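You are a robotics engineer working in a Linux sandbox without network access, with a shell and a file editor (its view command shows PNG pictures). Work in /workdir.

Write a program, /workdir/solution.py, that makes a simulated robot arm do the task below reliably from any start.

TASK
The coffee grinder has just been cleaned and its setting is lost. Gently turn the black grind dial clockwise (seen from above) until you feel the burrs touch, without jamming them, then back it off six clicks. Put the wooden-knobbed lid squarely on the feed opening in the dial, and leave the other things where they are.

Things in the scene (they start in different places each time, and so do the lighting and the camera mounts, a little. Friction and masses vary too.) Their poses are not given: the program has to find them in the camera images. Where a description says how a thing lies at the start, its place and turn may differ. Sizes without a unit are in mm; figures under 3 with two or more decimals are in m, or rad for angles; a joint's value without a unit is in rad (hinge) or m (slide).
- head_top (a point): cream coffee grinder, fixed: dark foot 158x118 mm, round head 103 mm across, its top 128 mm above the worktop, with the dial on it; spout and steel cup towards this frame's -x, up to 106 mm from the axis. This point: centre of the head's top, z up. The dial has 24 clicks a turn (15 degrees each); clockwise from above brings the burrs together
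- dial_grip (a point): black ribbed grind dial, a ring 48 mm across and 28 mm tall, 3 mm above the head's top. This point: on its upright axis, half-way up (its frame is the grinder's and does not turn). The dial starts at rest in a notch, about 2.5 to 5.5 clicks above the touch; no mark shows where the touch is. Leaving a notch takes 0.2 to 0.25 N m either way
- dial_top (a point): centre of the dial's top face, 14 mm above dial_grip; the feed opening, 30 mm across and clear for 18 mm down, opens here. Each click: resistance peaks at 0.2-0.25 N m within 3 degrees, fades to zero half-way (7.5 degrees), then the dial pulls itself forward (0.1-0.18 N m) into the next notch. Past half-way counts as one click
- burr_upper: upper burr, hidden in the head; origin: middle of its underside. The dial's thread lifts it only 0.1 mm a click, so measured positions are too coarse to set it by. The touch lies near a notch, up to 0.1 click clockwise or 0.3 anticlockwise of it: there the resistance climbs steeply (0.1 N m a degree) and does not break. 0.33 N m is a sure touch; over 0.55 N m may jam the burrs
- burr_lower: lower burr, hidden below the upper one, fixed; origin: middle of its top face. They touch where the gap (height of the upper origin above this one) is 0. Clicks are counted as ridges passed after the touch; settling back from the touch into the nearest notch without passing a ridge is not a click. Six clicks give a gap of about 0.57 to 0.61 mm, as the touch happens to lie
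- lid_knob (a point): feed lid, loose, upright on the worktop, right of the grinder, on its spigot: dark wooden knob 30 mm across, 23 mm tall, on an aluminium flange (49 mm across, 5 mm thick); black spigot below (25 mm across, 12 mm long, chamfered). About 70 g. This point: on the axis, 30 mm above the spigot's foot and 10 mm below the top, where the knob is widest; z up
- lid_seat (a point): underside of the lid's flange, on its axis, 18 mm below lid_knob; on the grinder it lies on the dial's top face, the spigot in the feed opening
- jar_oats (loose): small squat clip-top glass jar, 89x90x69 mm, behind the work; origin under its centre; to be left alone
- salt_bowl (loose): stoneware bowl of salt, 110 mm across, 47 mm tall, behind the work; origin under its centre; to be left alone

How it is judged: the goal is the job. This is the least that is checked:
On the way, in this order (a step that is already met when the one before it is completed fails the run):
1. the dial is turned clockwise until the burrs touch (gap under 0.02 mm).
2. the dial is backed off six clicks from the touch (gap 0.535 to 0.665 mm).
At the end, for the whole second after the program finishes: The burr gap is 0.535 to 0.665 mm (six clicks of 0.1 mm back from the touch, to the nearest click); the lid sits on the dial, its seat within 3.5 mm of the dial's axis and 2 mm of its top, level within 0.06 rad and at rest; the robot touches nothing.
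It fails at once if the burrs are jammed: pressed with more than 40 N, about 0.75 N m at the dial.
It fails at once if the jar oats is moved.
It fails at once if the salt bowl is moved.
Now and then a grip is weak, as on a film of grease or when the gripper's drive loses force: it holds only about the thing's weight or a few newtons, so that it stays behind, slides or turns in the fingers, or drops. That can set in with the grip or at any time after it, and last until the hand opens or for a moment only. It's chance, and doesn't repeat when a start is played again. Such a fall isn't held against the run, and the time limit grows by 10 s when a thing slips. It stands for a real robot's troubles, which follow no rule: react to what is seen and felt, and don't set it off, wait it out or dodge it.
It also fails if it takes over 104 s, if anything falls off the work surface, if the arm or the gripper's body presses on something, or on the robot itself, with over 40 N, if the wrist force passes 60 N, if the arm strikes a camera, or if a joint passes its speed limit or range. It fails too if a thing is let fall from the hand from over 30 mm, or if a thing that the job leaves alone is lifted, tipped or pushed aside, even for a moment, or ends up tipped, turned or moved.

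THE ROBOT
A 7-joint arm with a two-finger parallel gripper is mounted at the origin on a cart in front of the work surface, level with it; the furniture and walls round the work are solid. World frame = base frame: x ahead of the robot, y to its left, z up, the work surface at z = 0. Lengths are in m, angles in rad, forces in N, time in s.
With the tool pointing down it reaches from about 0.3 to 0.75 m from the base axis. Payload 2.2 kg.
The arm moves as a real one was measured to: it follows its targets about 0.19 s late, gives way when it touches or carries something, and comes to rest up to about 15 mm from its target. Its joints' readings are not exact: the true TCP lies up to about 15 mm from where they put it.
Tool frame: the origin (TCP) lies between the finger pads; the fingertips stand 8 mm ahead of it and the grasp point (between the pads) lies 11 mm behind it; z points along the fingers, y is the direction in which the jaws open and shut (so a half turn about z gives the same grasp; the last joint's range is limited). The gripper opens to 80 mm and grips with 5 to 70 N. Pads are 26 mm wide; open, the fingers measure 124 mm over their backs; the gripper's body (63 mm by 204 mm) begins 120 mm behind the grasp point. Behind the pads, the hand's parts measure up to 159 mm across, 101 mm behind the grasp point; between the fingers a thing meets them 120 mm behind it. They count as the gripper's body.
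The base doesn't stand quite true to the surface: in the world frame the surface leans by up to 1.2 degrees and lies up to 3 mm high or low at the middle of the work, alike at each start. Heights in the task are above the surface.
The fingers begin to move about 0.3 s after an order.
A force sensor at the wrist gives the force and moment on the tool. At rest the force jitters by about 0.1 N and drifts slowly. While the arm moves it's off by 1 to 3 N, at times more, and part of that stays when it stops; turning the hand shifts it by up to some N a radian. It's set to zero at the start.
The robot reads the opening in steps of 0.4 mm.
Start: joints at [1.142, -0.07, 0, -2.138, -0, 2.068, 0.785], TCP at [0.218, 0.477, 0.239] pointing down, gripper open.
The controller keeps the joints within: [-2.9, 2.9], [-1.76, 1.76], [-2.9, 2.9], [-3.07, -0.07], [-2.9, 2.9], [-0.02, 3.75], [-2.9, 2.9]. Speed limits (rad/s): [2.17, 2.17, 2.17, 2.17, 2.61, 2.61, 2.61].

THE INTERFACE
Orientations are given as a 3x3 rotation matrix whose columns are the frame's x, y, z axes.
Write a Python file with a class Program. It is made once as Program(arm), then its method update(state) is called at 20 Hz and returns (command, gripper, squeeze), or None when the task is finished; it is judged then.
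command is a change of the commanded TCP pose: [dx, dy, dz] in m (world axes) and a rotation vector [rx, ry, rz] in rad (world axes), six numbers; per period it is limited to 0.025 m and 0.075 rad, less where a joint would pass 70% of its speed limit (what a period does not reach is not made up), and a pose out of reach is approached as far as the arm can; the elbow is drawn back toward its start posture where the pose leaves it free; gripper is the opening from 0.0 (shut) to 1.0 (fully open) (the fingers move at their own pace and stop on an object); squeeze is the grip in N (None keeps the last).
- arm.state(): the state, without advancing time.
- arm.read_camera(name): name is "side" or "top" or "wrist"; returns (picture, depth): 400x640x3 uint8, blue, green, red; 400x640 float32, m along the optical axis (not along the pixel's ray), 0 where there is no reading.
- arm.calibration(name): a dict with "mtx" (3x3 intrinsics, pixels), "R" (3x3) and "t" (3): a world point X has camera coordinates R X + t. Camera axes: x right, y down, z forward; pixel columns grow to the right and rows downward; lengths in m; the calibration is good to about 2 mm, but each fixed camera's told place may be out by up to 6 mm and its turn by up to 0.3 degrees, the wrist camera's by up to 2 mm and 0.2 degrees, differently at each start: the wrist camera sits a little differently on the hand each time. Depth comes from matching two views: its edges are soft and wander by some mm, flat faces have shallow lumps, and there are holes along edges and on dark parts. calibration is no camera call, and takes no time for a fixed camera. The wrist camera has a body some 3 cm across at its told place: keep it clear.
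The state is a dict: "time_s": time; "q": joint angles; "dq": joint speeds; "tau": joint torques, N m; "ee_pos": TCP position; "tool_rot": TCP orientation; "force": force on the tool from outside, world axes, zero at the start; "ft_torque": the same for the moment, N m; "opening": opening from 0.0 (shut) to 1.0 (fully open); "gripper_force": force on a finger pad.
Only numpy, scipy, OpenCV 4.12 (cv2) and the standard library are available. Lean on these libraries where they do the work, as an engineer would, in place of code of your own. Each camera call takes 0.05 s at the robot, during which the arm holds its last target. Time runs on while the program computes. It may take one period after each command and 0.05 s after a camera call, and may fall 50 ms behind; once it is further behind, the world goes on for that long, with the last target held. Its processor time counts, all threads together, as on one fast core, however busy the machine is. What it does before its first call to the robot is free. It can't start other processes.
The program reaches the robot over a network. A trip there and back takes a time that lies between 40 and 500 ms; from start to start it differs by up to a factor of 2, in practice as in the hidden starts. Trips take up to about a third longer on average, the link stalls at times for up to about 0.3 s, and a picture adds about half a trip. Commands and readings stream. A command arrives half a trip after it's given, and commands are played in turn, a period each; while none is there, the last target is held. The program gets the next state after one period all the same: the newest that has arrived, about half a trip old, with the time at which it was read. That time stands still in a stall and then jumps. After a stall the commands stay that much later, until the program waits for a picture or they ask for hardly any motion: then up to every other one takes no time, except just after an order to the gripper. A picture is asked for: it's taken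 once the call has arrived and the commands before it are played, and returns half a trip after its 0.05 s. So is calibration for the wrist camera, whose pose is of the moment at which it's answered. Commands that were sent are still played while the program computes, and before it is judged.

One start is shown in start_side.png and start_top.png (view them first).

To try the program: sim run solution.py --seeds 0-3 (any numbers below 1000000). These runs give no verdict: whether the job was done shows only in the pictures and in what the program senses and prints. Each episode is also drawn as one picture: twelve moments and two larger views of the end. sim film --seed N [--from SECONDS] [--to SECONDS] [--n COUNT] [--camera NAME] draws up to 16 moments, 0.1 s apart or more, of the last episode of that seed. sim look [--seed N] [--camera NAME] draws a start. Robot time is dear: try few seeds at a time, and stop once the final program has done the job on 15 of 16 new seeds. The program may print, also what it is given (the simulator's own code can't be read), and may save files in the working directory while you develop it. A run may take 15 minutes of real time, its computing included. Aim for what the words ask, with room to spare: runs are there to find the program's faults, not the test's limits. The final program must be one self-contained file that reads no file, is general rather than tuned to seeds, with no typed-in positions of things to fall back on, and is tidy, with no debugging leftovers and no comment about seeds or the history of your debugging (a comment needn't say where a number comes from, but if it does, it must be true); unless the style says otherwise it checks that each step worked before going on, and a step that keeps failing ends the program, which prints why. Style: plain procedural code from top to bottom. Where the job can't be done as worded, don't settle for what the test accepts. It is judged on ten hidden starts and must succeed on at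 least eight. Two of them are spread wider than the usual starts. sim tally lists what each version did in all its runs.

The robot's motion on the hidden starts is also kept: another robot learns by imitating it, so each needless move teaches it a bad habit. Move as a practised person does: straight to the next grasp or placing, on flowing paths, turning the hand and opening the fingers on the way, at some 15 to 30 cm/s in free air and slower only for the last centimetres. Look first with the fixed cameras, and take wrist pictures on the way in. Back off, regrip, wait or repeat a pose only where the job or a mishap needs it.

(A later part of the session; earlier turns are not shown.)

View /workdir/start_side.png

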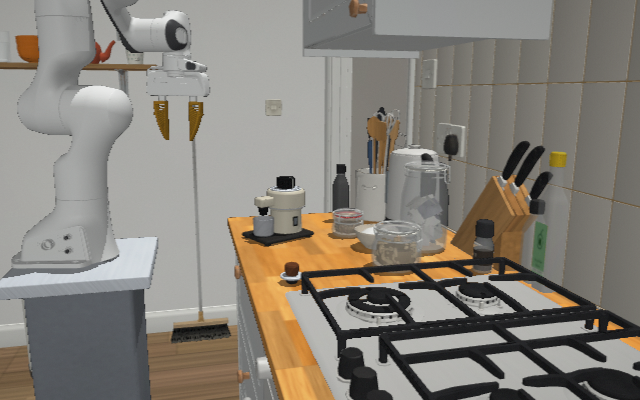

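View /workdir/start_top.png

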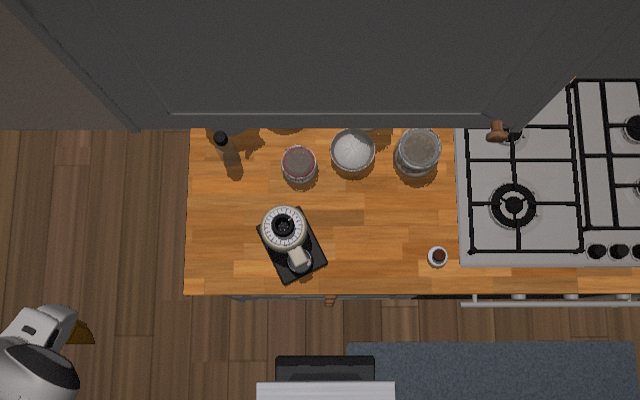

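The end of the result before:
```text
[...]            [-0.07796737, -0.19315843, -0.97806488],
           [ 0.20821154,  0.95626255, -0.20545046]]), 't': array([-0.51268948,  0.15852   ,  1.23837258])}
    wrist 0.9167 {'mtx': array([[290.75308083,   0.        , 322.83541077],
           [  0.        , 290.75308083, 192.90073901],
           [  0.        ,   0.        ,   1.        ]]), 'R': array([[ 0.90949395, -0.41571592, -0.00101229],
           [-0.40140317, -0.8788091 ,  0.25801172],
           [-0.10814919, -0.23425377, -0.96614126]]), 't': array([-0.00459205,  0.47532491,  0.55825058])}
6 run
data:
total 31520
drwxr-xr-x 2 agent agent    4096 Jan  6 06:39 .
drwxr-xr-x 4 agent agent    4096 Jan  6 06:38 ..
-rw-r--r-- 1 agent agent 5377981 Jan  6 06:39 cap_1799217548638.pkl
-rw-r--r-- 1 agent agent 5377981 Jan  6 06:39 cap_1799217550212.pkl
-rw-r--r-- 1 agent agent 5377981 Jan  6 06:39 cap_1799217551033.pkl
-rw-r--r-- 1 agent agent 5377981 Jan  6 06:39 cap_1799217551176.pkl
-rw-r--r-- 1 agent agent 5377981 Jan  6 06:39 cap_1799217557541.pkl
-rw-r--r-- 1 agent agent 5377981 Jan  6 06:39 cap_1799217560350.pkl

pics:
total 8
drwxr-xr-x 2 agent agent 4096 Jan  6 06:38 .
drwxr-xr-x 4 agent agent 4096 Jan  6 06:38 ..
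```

```bash
cd /workdir; cat > v.py <<'E'
import pickle,glob,cv2,numpy as np
def cloud(dep,c):
    v,u=np.indices(dep.shape);K=c['mtx']
    P=np.stack([(u-K[0,2])/K[0,0]*dep,(v-K[1,2])/K[1,1]*dep,dep],-1)
    return (P-c['t'])@c['R']
if __name__=="__main__":
  rows=[]
  for f in sorted(glob.glob('data/cap*')):
    d=pickle.load(open(f,'rb'))
    (im,dep),c=d['top'];P=cloud(dep,c)
    h=cv2.applyColorMap(np.clip((P[...,2]+.02)/.2*255,0,255).astype('u1'),cv2.COLORMAP_TURBO);h[dep==0]=0
    rows.append(cv2.resize(np.hstack([im[120:310,180:500],h[120:310,180:500]]),None,fx=1.5,fy=1.5,interpolation=cv2.INTER_NEAREST))
  cv2.imwrite('a.png',np.hstack([np.vstack(rows[:3]),np.vstack(rows[3:])]))
  (im,dep),c=d['wrist']
  h=cv2.applyColorMap(np.clip(dep/.5*255,0,255).astype('u1'),cv2.COLORMAP_TURBO)
  (im2,dep2),c2=d['side'];P=cloud(dep2,c2)
  h2=cv2.applyColorMap(np.clip((P[...,2]+.02)/.6*255,0,255).astype('u1'),cv2.COLORMAP_TURBO);h2[dep2==0]=0
  cv2.imwrite('b.png',np.vstack([np.hstack([im,h]),np.hstack([im2,h2])]))
  st=d['st'];R=st['tool_rot'];print(R.T@(-c['R'].T@c['t']-st['ee_pos']),R.T@c['R'].T)
  for u,v in [(310,50),(330,50),(400,45),(360,20),(540,38),(500,100),(380,15)]: print(u,v,P[v,u])
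E
python3 v.py
```

View /workdir/a.png

View /workdir/b.png

```text
[ 0.07813494  0.00492427 -0.17658426] [[ 1.12051923e-04 -9.65648010e-01 -2.59853627e-01]
 [ 9.99999502e-01  3.65780461e-04 -9.28073663e-04]
 [ 9.91241866e-04 -2.59853393e-01  9.65647571e-01]]
310 50 [0.59571147 0.29646153 0.50262669]
330 50 [0.65675035 0.29792973 0.50161669]
400 45 [0.83752899 0.19761858 0.50456585]
360 20 [ 0.58440594 -0.22727937  0.52076726]
540 38 [ 0.94655246 -0.28608044  0.47605137]
500 100 [ 0.93798084 -0.16289259  0.35104472]
380 15 [ 0.59404548 -0.31685022  0.51805895]
```

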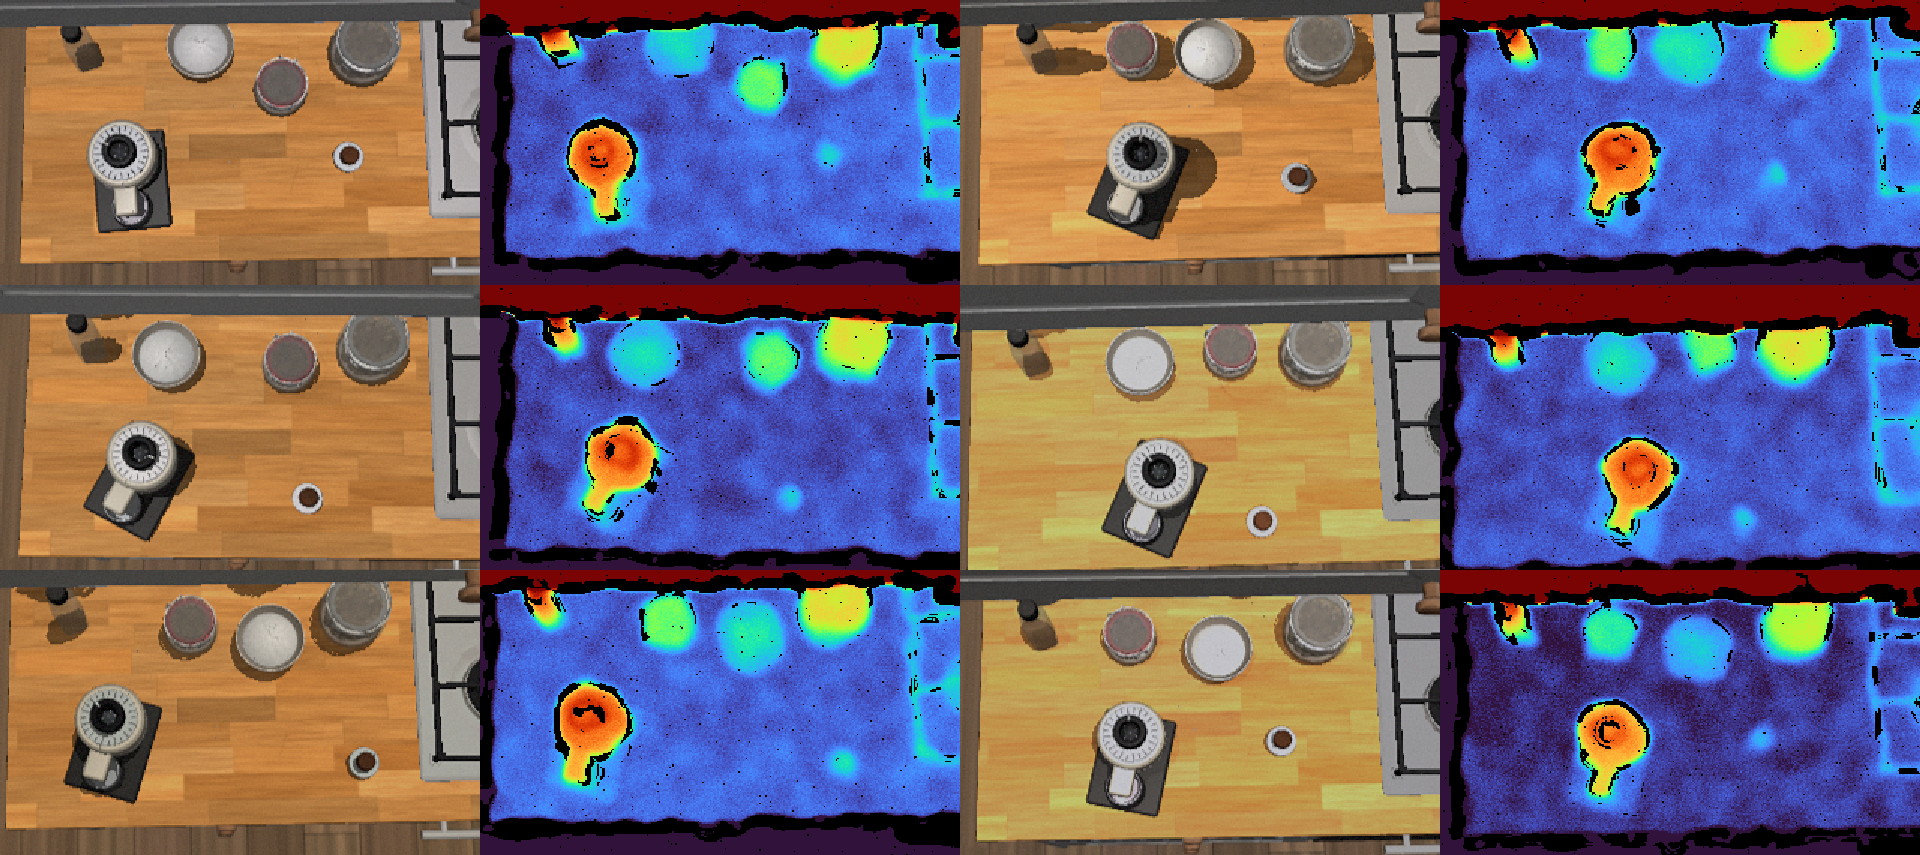

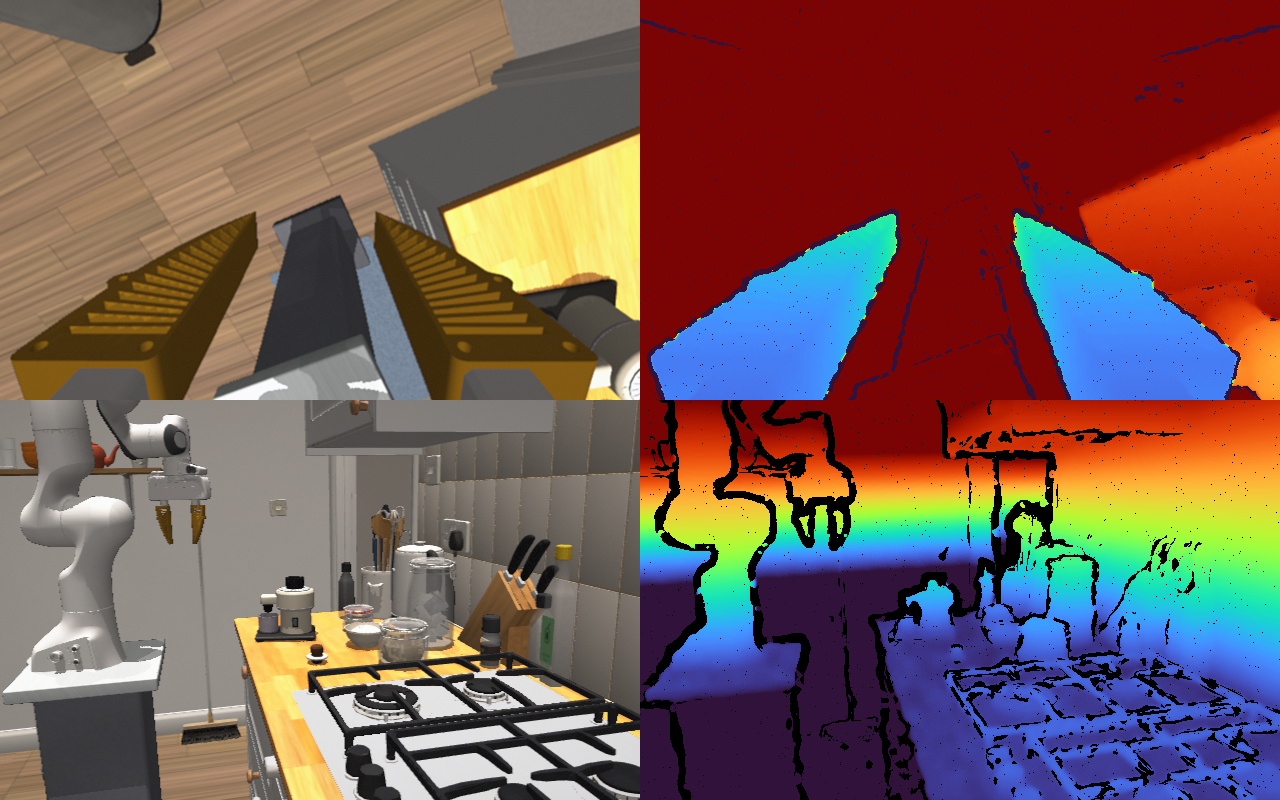

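```bash
cd /workdir; cat > v2.py <<'E'
from v import *
for f in sorted(glob.glob('data/cap*')):
    d=pickle.load(open(f,'rb'))
    (im,dep),c=d['top'];P=cloud(dep,c)
    x,y,z=P.transpose(2,0,1)
    m=(dep>0)&(x>.3)&(x<.6)&(abs(y)<.3)&(z>.12)&(z<.18)
    print(np.median(P[m],0).round(3),end=' ')
    m=(dep>0)&(x>.35)&(x<.65)&(abs(y)<.28)&(abs(z)<.015)
    print(np.linalg.lstsq(np.c_[x[m]-.48,y[m],np.ones(m.sum())],z[m],rcond=None)[0].round(4),end=' ')
    m=(dep>0)&(x>.35)&(x<.55)&(y<0)&(y>-.27)&(z>.02)
    if m.any():print(np.median(P[m],0).round(3),end=' ')
    m=(dep>0)&(z>.45)&(z<.8)&(x>.4)&(abs(y)<.3)
    print(np.percentile(x[m],[.1,1,10]).round(3),np.percentile(z[m],[.1,1,10]).round(3))
(im,dep),c=d['side'];P=cloud(dep,c);x,y,z=P.transpose(2,0,1)
import matplotlib; matplotlib.use('Agg'); import matplotlib.pyplot as plt
fig,a=plt.subplots(1,2,figsize=(16,8))
for n in('side','top'):
  (im,dep),c=d[n];P=cloud(dep,c);x,y,z=P.transpose(2,0,1)
  m=(dep>0)&(z>-.03)&(abs(y)<.6)&(x<1)&(x>.2)
  a[0].scatter(x[m],z[m],s=1,c=im[m][:,::-1]/255);m&=z>.4;m&=z<.75;a[1].scatter(x[m],y[m],s=1,c=z[m])
a[0].grid();a[1].grid();plt.savefig('a.png')
E
python3 v2.py
```

View /workdir/a.png

```text
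[0.496 0.153 0.136] [-0.0079 -0.0102  0.0019] [ 0.51  -0.195  0.029] [0.568 0.589 0.593] [0.48  0.518 0.569]
[0.49  0.133 0.134] [-0.0135 -0.0024 -0.0016] [ 0.444 -0.121  0.028] [0.568 0.593 0.597] [0.476 0.512 0.565]
[0.491 0.162 0.136] [-0.01    0.0047  0.0038] [ 0.433 -0.217  0.033] [0.568 0.585 0.588] [0.476 0.515 0.568]
[0.497 0.069 0.134] [-0.0063 -0.0036  0.0028] [ 0.477 -0.172  0.029] [0.57  0.593 0.596] [0.484 0.518 0.568]
[0.473 0.033 0.133] [-0.0158 -0.006  -0.0011] [ 0.467 -0.017  0.038] [0.563 0.584 0.587] [0.474 0.509 0.561]
[0.496 0.076 0.13 ] [-0.006  -0.0031 -0.0079] [ 0.499 -0.155  0.024] [0.573 0.589 0.593] [0.478 0.511 0.561]
Traceback (most recent call last):
  File "/workdir/v2.py", line 15, in <module>
    import matplotlib; matplotlib.use('Agg'); import matplotlib.pyplot as plt
    ^^^^^^^^^^^^^^^^^
ModuleNotFoundError: No module named 'matplotlib'
```

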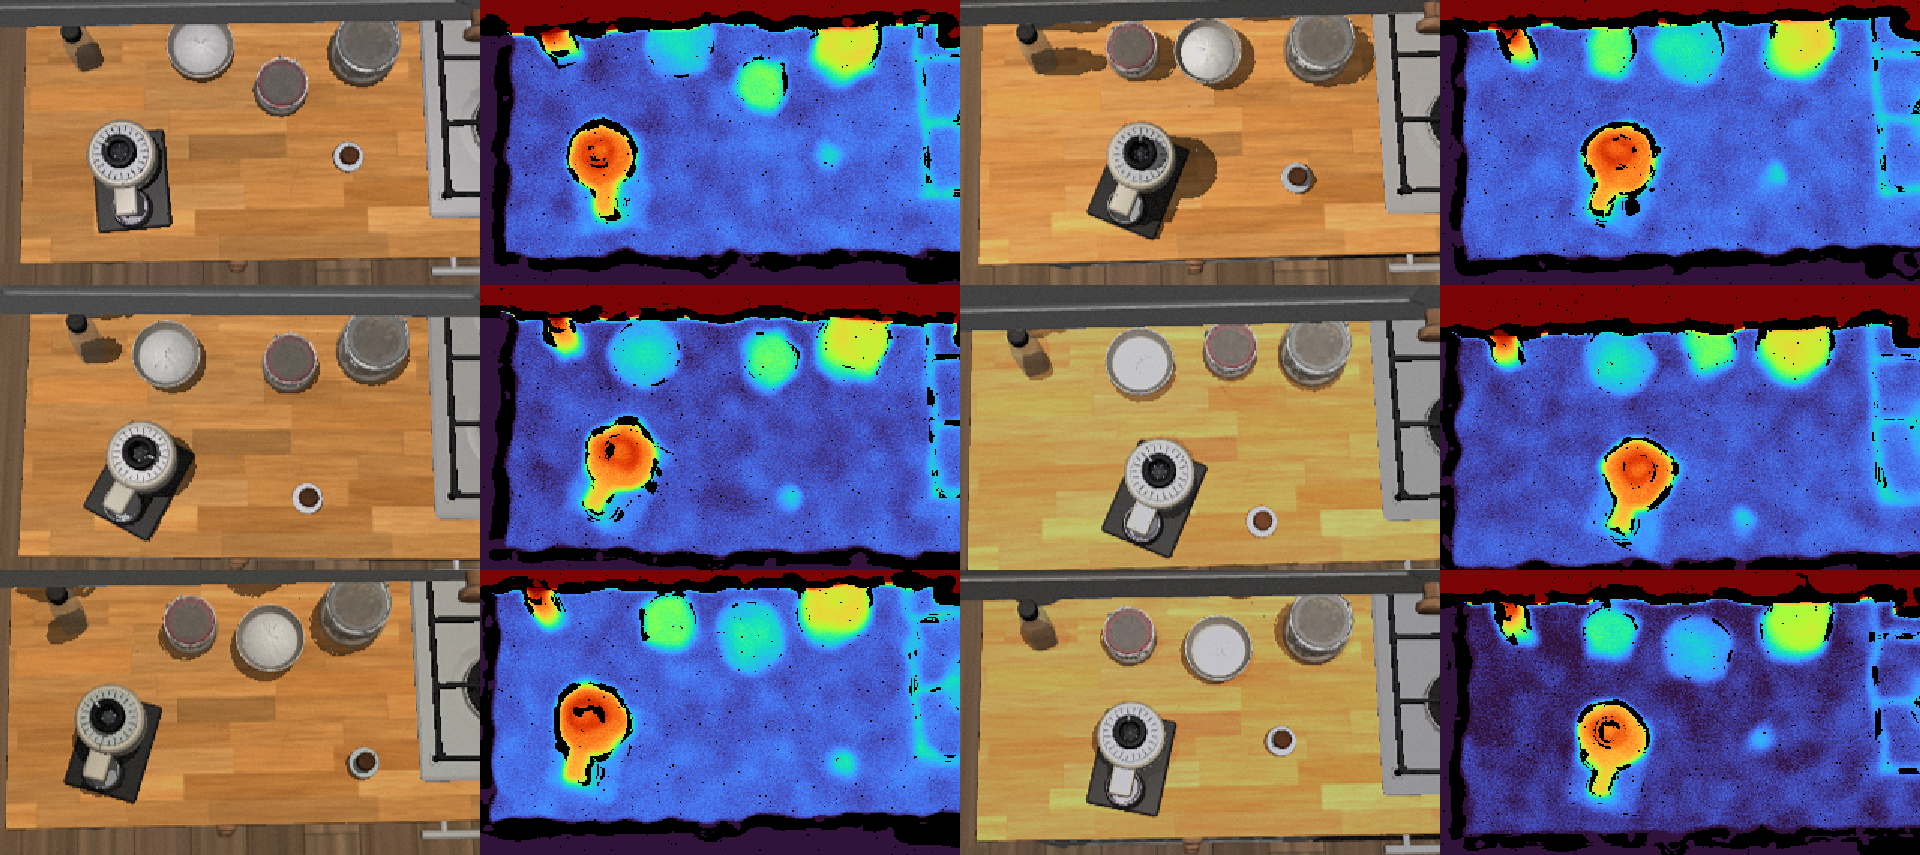

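```bash
cd /workdir; cat > e1.py <<'E'
import numpy as np, pickle, time, cv2
from scipy.spatial.transform import Rotation as Rot
def cloud(dep,c):
    v,u=np.indices(dep.shape);K=c['mtx']
    P=np.stack([(u-K[0,2])/K[0,0]*dep,(v-K[1,2])/K[1,1]*dep,dep],-1)
    return (P-c['t'])@c['R']
def down(yaw): return Rot.from_euler('z',yaw).as_matrix()@np.diag([1.,-1,-1])
class Program:
    def __init__(s, arm):
        s.arm=arm; s.log=[]; s.pics=[]; s.st=arm.state(); s.g=s.run()
        s.p=s.st['ee_pos'].copy(); s.R=s.st['tool_rot'].copy()
    def move(s,p,R,T):
        p0=s.p.copy();R0=s.R.copy();w=Rot.from_matrix(R@R0.T).as_rotvec();n=int(T*20);a0=0
        for i in range(1,n+1):
            u=i/n;a=u*u*(3-2*u);s.p=p0+a*(p-p0);s.R=Rot.from_rotvec(a*w).as_matrix()@R0
            yield np.r_[(a-a0)*(p-p0),(a-a0)*w];a0=a
    def wait(s,T):
        for i in range(int(T*20)): yield np.zeros(6)
    def pic(s):
        s.pics.append((s.arm.read_camera('wrist'),s.arm.calibration('wrist'),s.arm.state()))
    def run(s):
        im,dep=s.arm.read_camera('top');c=s.arm.calibration('top');P=cloud(dep,c);x,y,z=P.transpose(2,0,1)
        s.top=((im,dep),c)
        g=np.median(P[(dep>0)&(x>.3)&(x<.6)&(abs(y)<.3)&(z>.13)&(z<.18)],0)
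        l=np.median(P[(dep>0)&(x>.38)&(x<.55)&(y<g[1]-.12)&(y>-.27)&(z>.02)],0)
        print(g,l)
        for p,yaw,T in [([g[0]-.02,g[1]+.05,.24],.7,2.2),([g[0],g[1],.2],.6,.8),([g[0],g[1],.2],-.6,1.5),([g[0],g[1],.2],.8,1.5),([l[0],l[1],.15],.6,1.6),([l[0],l[1],.08],.6,.8)]:
            yield from s.move(np.array(p),down(yaw),T); yield from s.wait(.8); s.pic()
            print(np.round(1000*(s.st['ee_pos']-s.p),1),np.degrees(Rot.from_matrix(s.st['tool_rot']@s.R.T).as_rotvec()).round(2),s.st['force'].round(2),s.st['ft_torque'].round(3))
        pickle.dump((s.top,s.pics,s.log),open("data/e1_%d.pkl"%(g[1]*1000),"wb"))
    def update(s,st):
        s.st=st
        c=next(s.g,None)
        s.log.append((st,s.p.copy(),s.R.copy()))
        return None if c is None else (c,1.0,20)
E
sim run e1.py --seeds 0-1; ls data pics
```

```text
seed 0: ran (17.33 s)
  peaks (forces smoothed over 0.04 s; joint_speed as a share of its limit): {'wrist_N': 0.83, 'joint_speed': 0.52}
  printed:
    [0.49579288 0.13079185 0.14093674] [ 0.44372786 -0.12088     0.02824225]
    [-3.2 -2.8  0.5] [-0.41 -0.01 -0.43] [ 1.38 -0.64 -0.35] [-0.    -0.051 -0.004]
    [ 0.4 -4.2  2.5] [-1.27  0.36 -0.18] [ 1.1  -0.76 -0.46] [ 0.021 -0.05   0.002]
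    [ 0.6 -5.1  3. ] [-0.92  0.43  1.16] [ 2.55 -3.56 -0.32] [-0.009 -0.119 -0.061]
    [ 0.2 -3.5  3. ] [-0.94  0.41 -0.48] [ 1.03 -0.4   0.03] [-0.006 -0.046 -0.007]
    [2.3 1.2 1.8] [ 0.24  0.74 -0.6 ] [ 1.1  -0.54  0.06] [-0.046 -0.041 -0.003]
    [-1.2 -2.   0.8] [-0.73  0.86 -0.15] [ 1.06 -0.82  0.15] [-0.016 -0.039  0.004]
seed 1: ran (17.52 s)
  peaks (forces smoothed over 0.04 s; joint_speed as a share of its limit): {'wrist_N': 1.28, 'joint_speed': 0.52}
  printed:
    [0.49477383 0.16300476 0.13983795] [ 0.43307181 -0.21667103  0.03285151]
    [-2.6 -2.4  0.4] [-0.22 -0.11 -0.44] [-0.8   0.05 -0.01] [0.021 0.018 0.002]
    [ 0.6 -4.2  2.5] [-1.26  0.33 -0.15] [-0.86  0.03  0.29] [ 0.061 -0.003  0.026]
    [ 1.  -5.2  2.8] [-0.97  0.41  1.16] [-2.81  0.69  0.31] [ 0.114 -0.039 -0.01 ]
    [ 0.4 -3.2  2.8] [-1.    0.38 -0.45] [-0.41 -0.09  0.03] [ 0.032 -0.018  0.003]
    [-3.8  1.9  1.7] [-0.31  0.56 -0.15] [-0.66 -0.12  0.18] [-0.029 -0.     0.008]
    [-1.3 -1.2  0.7] [-0.54  0.98 -0.16] [-0.91 -0.51 -0.44] [-0.01  -0.02  -0.005]
seed 0 drawn, picture: /workdir/pics/film_8_0.png
seed 1 drawn, picture: /workdir/pics/film_8_1.png
2 run
data:
cap_1799217548638.pkl
cap_1799217550212.pkl
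cap_1799217551033.pkl
cap_1799217551176.pkl
cap_1799217557541.pkl
cap_1799217560350.pkl
e1_130.pkl
e1_163.pkl

pics:
film_8_0.png
film_8_1.png
```

```bash
cd /workdir; cat > v3.py <<'E'
from v import *
from scipy.spatial.transform import Rotation as Rot
np.set_printoptions(suppress=True,linewidth=200)
top,pics,log=pickle.load(open('data/e1_130.pkl','rb'))
rows=[]
for (im,dep),c,st in pics:
    P=cloud(dep,c);h=cv2.applyColorMap(np.clip((P[...,2]+.02)/.2*255,0,255).astype('u1'),cv2.COLORMAP_TURBO);h[dep==0]=0
    rows.append(cv2.resize(np.hstack([im[100:340,200:460],h[100:340,200:460]]),None,fx=2,fy=2,interpolation=cv2.INTER_CUBIC))
    R=st['tool_rot'];print(R.T@(-c['R'].T@c['t']-st['ee_pos']))
cv2.imwrite('a.png',np.hstack([np.vstack(rows[:3]),np.vstack(rows[3:])]))
for st,p,R in log[::3]:
    print("%.2f"%st['time_s'],(p*1000).round(0),((st['ee_pos']-p)*1000).round(1),np.degrees(Rot.from_matrix(st['tool_rot']@R.T).as_rotvec()).round(1),st['force'].round(1),st['ft_torque'].round(3),st['tau'][6].round(2))
E
python3 v3.py
```

View /workdir/a.png

View /workdir/pics/film_8_0.png

```text
[ 0.078109    0.00490996 -0.17654433]
[ 0.07812187  0.00490299 -0.17655192]
[ 0.07811083  0.00492221 -0.17651655]
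[ 0.07811501  0.00492617 -0.17657121]
[ 0.07811926  0.00490355 -0.17653159]
[ 0.07813359  0.00491907 -0.17658285]
0.00 [219. 477. 240.] [-0.4  0.5 -0. ] [ 0. -0.  0.] [0. 0. 0.] [-0.004 -0.003 -0.007] 0.01
0.33 [225. 471. 240.] [-6.   6.9  0. ] [ 0.  -0.   0.6] [-0.1  0.1 -0.1] [-0.027 -0.012  0.007] -0.09
0.49 [236. 458. 240.] [-17.3  20.1   0. ] [ 0.  -0.   1.7] [-0.2  0.1 -0.1] [ 0.012  0.031 -0.007] -0.02
0.63 [252. 439. 240.] [-31.1  37.8  -0. ] [0. 0. 3.] [-0.8  0.6 -0.4] [0.021 0.076 0.023] -0.22
0.79 [273. 415. 240.] [-41.3  55.2  -0.6] [-0.   0.1  3.8] [-1.   1.2 -0.5] [ 0.085  0.054 -0.008] -0.36
0.93 [296. 389. 240.] [-49.8  68.9  -1.9] [-0.2  0.3  4.6] [-0.5  0.3 -1.4] [0.061 0.029 0.002] -0.41
1.08 [321. 360. 240.] [-55.2  77.2  -2.1] [-0.2  0.5  5.1] [-0.3  1.4  0.1] [ 0.059  0.028 -0.004] -0.34
1.24 [347. 329. 240.] [-57.2  80.   -1.5] [-0.2  0.6  5.4] [-0.5  0.7 -0.3] [ 0.033 -0.01  -0.007] -0.37
1.39 [373. 299. 240.] [-59.6  82.   -0.9] [-0.2  0.6  5.6] [ 0.2  1.2 -0.7] [ 0.028 -0.014  0.003] -0.29
1.54 [398. 270. 240.] [-59.5  80.6  -0.5] [-0.1  0.6  5.6] [-0.1  0.9 -0.3] [ 0.001 -0.024 -0.01 ] -0.32
1.69 [422. 243. 240.] [-56.7  75.7  -0.2] [-0.1  0.6  5.3] [ 0.5 -0.6 -0.7] [-0.014 -0.034 -0.035] -0.34
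1.84 [442. 220. 240.] [-52.2  67.9  -0.4] [-0.   0.6  4.8] [ 1.  -0.3 -0.6] [-0.029 -0.059  0.003] -0.37
1.99 [458. 201. 240.] [-48.   56.5  -1. ] [0.1 0.7 4. ] [ 1.4  0.  -0.3] [-0.042 -0.09  -0.015] -0.3
2.13 [470. 188. 240.] [-43.1  44.1  -0.3] [0.3 0.7 3.2] [ 0.6 -0.4  0.1] [-0.061 -0.041 -0.017] -0.3
2.29 [475. 181. 240.] [-31.4  27.3   1.5] [0.5 0.4 1.8] [ 1.6 -0.1  0.3] [-0.073 -0.057 -0.003] -0.29
2.44 [476. 181. 240.] [-17.9  11.2   2. ] [0.4 0.2 0.6] [ 1.3 -0.1 -0.7] [-0.078 -0.09  -0.016] -0.31
2.59 [476. 181. 240.] [-8.3  0.6  1.3] [ 0.1  0.2 -0.3] [ 1.1 -0.8 -0.1] [-0.06  -0.092 -0.01 ] -0.37
2.74 [476. 181. 240.] [-3.8 -3.6  0.5] [-0.1  0.1 -0.6] [ 1.4 -0.6 -0.8] [-0.06  -0.076 -0.006] -0.39
2.89 [476. 181. 240.] [-3.2 -3.2  0.2] [-0.2  0.1 -0.5] [ 1.1 -0.8 -0.2] [-0.01  -0.039  0.01 ] -0.32
3.04 [476. 181. 240.] [-3.3 -2.6  0.3] [-0.3  0.1 -0.4] [ 1.1 -0.3 -0.2] [ 0.013 -0.051 -0.004] -0.24
3.19 [476. 180. 240.] [-3.4 -2.3  1. ] [-0.4 -0.  -0.4] [ 1.4 -0.6 -0.4] [-0.    -0.051 -0.004] -0.41
3.75 [479. 173. 234.] [-5.9  3.9  6.8] [-0.6 -0.1  0.4] [ 1.1 -0.3 -0.4] [-0.001 -0.034 -0.017] -0.36
3.89 [484. 160. 224.] [-10.8  16.3  16.8] [-0.6 -0.1  1.9] [ 1.  -0.1 -0.3] [ 0.035 -0.033 -0.008] -0.34
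4.05 [489. 147. 213.] [-15.4  26.8  26.4] [-0.7  0.1  3.1] [0.7 0.2 0.1] [0.065 0.021 0.002] -0.37
4.20 [494. 135. 204.] [-14.4  28.8  30.5] [-0.9  0.1  3.3] [ 1.6 -0.5  0.9] [ 0.062 -0.027 -0.   ] -0.38
4.34 [496. 131. 200.] [-9.4 20.6 24.8] [-1.   0.   2.5] [ 0.7 -0.8 -0.8] [ 0.024 -0.052  0.004] -0.33
4.48 [496. 131. 200.] [-4.   7.4 13.8] [-1.2  0.1  1.1] [ 1.3 -0.3 -0.6] [ 0.016 -0.059  0.003] -0.36
4.65 [496. 131. 200.] [-0.2 -3.5  4.6] [-1.3  0.3  0. ] [ 1.7 -1.1 -0.9] [-0.046 -0.071 -0.003] -0.4
4.80 [496. 131. 200.] [ 0.7 -6.2  2.3] [-1.3  0.4 -0.3] [ 1.5 -0.8 -0.6] [-0.007 -0.069 -0.02 ] -0.36
4.95 [496. 131. 200.] [ 0.5 -5.1  2.4] [-1.3  0.4 -0.2] [ 1.4 -0.4 -0.4] [ 0.024 -0.05  -0.025] -0.33
5.10 [496. 131. 200.] [ 0.4 -4.3  2.5] [-1.3  0.4 -0.2] [ 1.1 -0.6 -0.5] [ 0.032 -0.033 -0.025] -0.21
5.67 [496. 131. 200.] [ 0.4 -4.5  2.6] [-1.3  0.4  0.6] [ 1.3 -0.7 -0.1] [ 0.005 -0.05   0.002] -0.25
5.82 [496. 131. 200.] [ 0.5 -4.5  2.6] [-1.3  0.4  4.8] [ 1.4 -0.6 -0.3] [ 0.012 -0.067 -0.005] -0.39
5.96 [496. 131. 200.] [ 0.4 -4.4  2.7] [-1.2  0.5 11.7] [ 1.3 -0.6 -0.4] [ 0.005 -0.05  -0.004] 0.24
6.12 [496. 131. 200.] [ 0.5 -4.9  2.7] [-1.   0.6 18.7] [ 1.3 -0.4 -0.4] [ 0.012 -0.06   0.004] 0.53
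6.26 [496. 131. 200.] [ 0.7 -5.3  2.7] [-0.9  0.6 23.8] [ 1.  -1.4 -0.1] [ 0.006 -0.069 -0.008] 0.49
6.41 [496. 131. 200.] [ 0.6 -5.1  2.8] [-0.9  0.6 26.6] [ 1.7 -1.3 -0.2] [ 0.008 -0.063 -0.004] 0.42
6.57 [496. 131. 200.] [ 0.6 -4.9  2.8] [-0.9  0.6 27. ] [ 1.3 -2.4 -0.5] [ 0.022 -0.076 -0.033] 0.45
6.71 [496. 131. 200.] [ 0.6 -5.   2.8] [-0.9  0.6 26.1] [ 3.2 -2.   0.3] [ 0.025 -0.094 -0.024] 0.32
6.87 [496. 131. 200.] [ 0.6 -5.   2.9] [-0.9  0.6 21.8] [ 2.4 -2.4  0.6] [ 0.02  -0.089 -0.031] 0.31
7.01 [496. 131. 200.] [ 0.6 -5.1  2.9] [-0.9  0.6 16.4] [ 2.2 -3.4 -0. ] [-0.027 -0.123 -0.053] 0.38
7.17 [496. 131. 200.] [ 0.6 -5.   2.9] [-1.   0.5  8.7] [ 2.5 -2.8  1. ] [-0.019 -0.119 -0.041] 0.27
7.32 [496. 131. 200.] [ 0.6 -5.   3. ] [-1.   0.4  3.9] [ 2.5 -3.9 -0.3] [-0.02  -0.116 -0.067] 0.13
7.46 [496. 131. 200.] [ 0.6 -5.   3. ] [-1.   0.4  1.9] [ 2.2 -3.9 -0.3] [-0.028 -0.109 -0.035] 0.25
7.61 [496. 131. 200.] [ 0.6 -5.1  3. ] [-0.9  0.4  1.4] [ 2.5 -3.9 -0.3] [-0.017 -0.142 -0.041] 0.37
7.77 [496. 131. 200.] [ 0.6 -5.2  3. ] [-0.9  0.4  1.2] [ 2.6 -3.8 -0.3] [ 0.004 -0.129 -0.047] 0.36
7.92 [496. 131. 200.] [ 0.6 -5.1  3. ] [-0.9  0.4  0.9] [ 2.6 -3.6 -0.3] [-0.009 -0.119 -0.061] 0.27
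8.49 [496. 131. 200.] [ 0.6 -5.2  3. ] [-0.9  0.4 -2.8] [ 2.7 -3.9 -0.3] [-0.031 -0.152 -0.072] 0.25
8.63 [496. 131. 200.] [ 0.6 -5.1  3. ] [-1.   0.3 -9.9] [ 2.7 -4.1 -0.5] [-0.05  -0.136 -0.04 ] -0.01
8.78 [496. 131. 200.] [ 0.4 -4.2  3. ] [ -1.    0.3 -18.7] [ 3.1 -3.8 -0.3] [-0.003 -0.124 -0.057] -0.59
8.93 [496. 131. 200.] [ 0.2 -3.5  3. ] [ -1.    0.2 -25.3] [ 1.2 -3.7  0.1] [-0.014 -0.101 -0.04 ] -0.51
9.09 [496. 131. 200.] [ 0.2 -3.5  3. ] [ -1.    0.2 -29.1] [ 1.7 -3.9  0.3] [ 0.004 -0.096 -0.051] -0.54
9.24 [496. 131. 200.] [ 0.2 -3.5  3. ] [ -1.    0.2 -30.8] [ 2.4 -2.5 -0.5] [-0.007 -0.089 -0.029] -0.46
9.38 [496. 131. 200.] [ 0.2 -3.5  3. ] [ -1.    0.2 -30.5] [ 2.3 -2.4  0. ] [ 0.001 -0.1   -0.03 ] -0.44
9.54 [496. 131. 200.] [ 0.2 -3.5  3. ] [ -1.    0.2 -26.3] [ 2.3 -1.6 -1. ] [-0.008 -0.085 -0.02 ] -0.43
9.69 [496. 131. 200.] [ 0.2 -3.5  3. ] [ -1.    0.2 -21.3] [ 2.1 -1.4 -0.3] [-0.004 -0.072 -0.022] -0.42
9.83 [496. 131. 200.] [ 0.2 -3.5  3. ] [ -1.    0.3 -14.9] [ 1.7 -0.5  0.2] [ 0.015 -0.066 -0.015] -0.42
9.99 [496. 131. 200.] [ 0.2 -3.4  3. ] [-1.   0.4 -7.2] [ 0.5  0.1 -0.6] [ 0.015 -0.029  0.012] -0.14
10.14 [496. 131. 200.] [ 0.2 -3.5  3. ] [-0.9  0.4 -2.6] [ 1.3  0.3 -0.4] [ 0.02  -0.07   0.013] -0.27
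10.29 [496. 131. 200.] [ 0.2 -3.5  3. ] [-0.9  0.4 -1. ] [ 1.  -0.7 -0.2] [ 0.023 -0.055  0.007] -0.31
10.44 [496. 131. 200.] [ 0.2 -3.4  3. ] [-0.9  0.4 -0.6] [ 0.9 -0.2  0. ] [ 0.015 -0.044  0.004] -0.33
10.59 [496. 131. 200.] [ 0.2 -3.5  3. ] [-0.9  0.4 -0.5] [ 1.1 -0.2  0. ] [ 0.005 -0.057 -0.01 ] -0.28
11.21 [495. 125. 199.] [1.4 3.1 4.2] [-0.9  0.4 -0.1] [ 1.  -0.2 -0.3] [ 0.003 -0.048  0.006] -0.25
11.37 [491. 108. 195.] [ 4.9 20.   7.6] [-0.9  0.4  0.6] [ 0.7 -0.3 -0.1] [ 0.019 -0.043  0.008] -0.43
11.51 [486.  82. 190.] [10.3 43.8 12.3] [-0.9  0.4  1.7] [ 0.9  0.3 -0.5] [ 0.08  -0.057 -0.014] -0.31
11.67 [479.  51. 184.] [16.7 65.8 14.7] [-1.   0.6  2.6] [ 0.9 -0.   0.5] [ 0.099 -0.053  0.018] -0.27
11.82 [472.  17. 177.] [22.4 80.7 14.7] [-0.9  0.9  3.2] [ 0.4 -0.2  0.1] [ 0.081 -0.084 -0.013] -0.39
11.97 [465. -19. 170.] [25.6 87.1 14.9] [-0.7  1.1  3.4] [ 1.5 -0.4 -0.9] [ 0.047 -0.107 -0.017] -0.41
12.12 [458. -52. 164.] [26.1 87.1 15.2] [-0.3  1.2  3.3] [ 1.6 -0.7  0.1] [-0.006 -0.102 -0.015] -0.28
12.27 [452. -82. 158.] [24.4 81.4 14.6] [0.1 1.2 2.9] [ 0.7  0.3 -0.6] [-0.033 -0.085 -0.008] -0.41
12.42 [ 447. -104.  153.] [20.9 69.3 12.6] [0.2 1.1 2.3] [-0.   0.7 -0.2] [-0.084 -0.067 -0.019] -0.39
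12.57 [ 444. -118.  151.] [16.1 51.1  9.2] [0.3 1.  1.5] [ 1.1  0.9 -0.1] [-0.084 -0.051 -0.007] -0.4
12.72 [ 444. -121.  150.] [10.  27.8  5.1] [0.4 0.9 0.4] [ 0.7 -1.6 -0.5] [-0.124 -0.049 -0.018] -0.3
12.87 [ 444. -121.  150.] [4.9 9.9 2.6] [ 0.5  0.8 -0.4] [ 0.9 -1.5 -0.1] [-0.141 -0.051 -0.019] -0.38
13.01 [ 444. -121.  150.] [2.5 1.7 1.6] [ 0.5  0.7 -0.8] [ 1.6 -1.6  0. ] [-0.104 -0.058  0.001] -0.32
13.17 [ 444. -121.  150.] [2.  0.2 1.5] [ 0.4  0.7 -0.8] [ 1.4 -0.6  0.2] [-0.069 -0.047 -0.039] -0.3
13.31 [ 444. -121.  150.] [2.3 1.  1.6] [ 0.4  0.7 -0.7] [ 1.5 -0.8 -0.2] [-0.044 -0.05  -0.026] -0.32
13.46 [ 444. -121.  150.] [2.4 1.3 1.8] [ 0.3  0.7 -0.6] [ 1.1 -0.6  0. ] [-0.069 -0.05   0.011] -0.24
14.03 [ 444. -121.  144.] [1.9 0.1 8.3] [ 0.1  0.8 -0.6] [ 1.2 -0.5  0. ] [-0.049 -0.065 -0.011] -0.32
14.19 [ 444. -121.  128.] [ 2.   0.2 24. ] [ 0.1  0.8 -0.6] [ 1.2 -0.7  0. ] [-0.046 -0.05   0.002] -0.37
14.33 [ 444. -121.  108.] [ 2.1  0.1 42.2] [-0.   0.6 -0.6] [ 1.3 -0.6  0.7] [-0.034 -0.044 -0.023] -0.28
14.48 [ 444. -121.   91.] [ 1.8 -0.2 51.8] [-0.2  0.3 -0.5] [ 1.2 -0.4  1. ] [-0.033 -0.048  0.001] -0.27
14.64 [ 444. -121.   81.] [ 0.8 -1.  44.3] [-0.5  0.2 -0.3] [ 1.4 -1.  -0.2] [-0.038 -0.021 -0.005] -0.4
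14.79 [ 444. -121.   80.] [-0.2 -1.6 25.1] [-0.7  0.3 -0.2] [ 1.4 -0.8  0.1] [-0.029 -0.046 -0.002] -0.33
14.93 [ 444. -121.   80.] [-0.8 -1.7  9.6] [-0.7  0.6 -0.1] [ 1.3 -0.8 -1.1] [-0.003 -0.047 -0.006] -0.35
15.09 [ 444. -121.   80.] [-1.2 -1.8  1.5] [-0.7  0.9 -0.1] [ 0.9 -0.4 -0.2] [-0.011 -0.065 -0.018] -0.3
15.24 [ 444. -121.   80.] [-1.3 -1.9  0.8] [-0.7  0.9 -0.1] [ 1.2 -0.6  0.1] [-0.004 -0.031 -0.012] -0.39
15.39 [ 444. -121.   80.] [-1.2 -2.   0.9] [-0.7  0.9 -0.1] [ 1.  -0.9  0.1] [-0.017 -0.067 -0.005] -0.3
```

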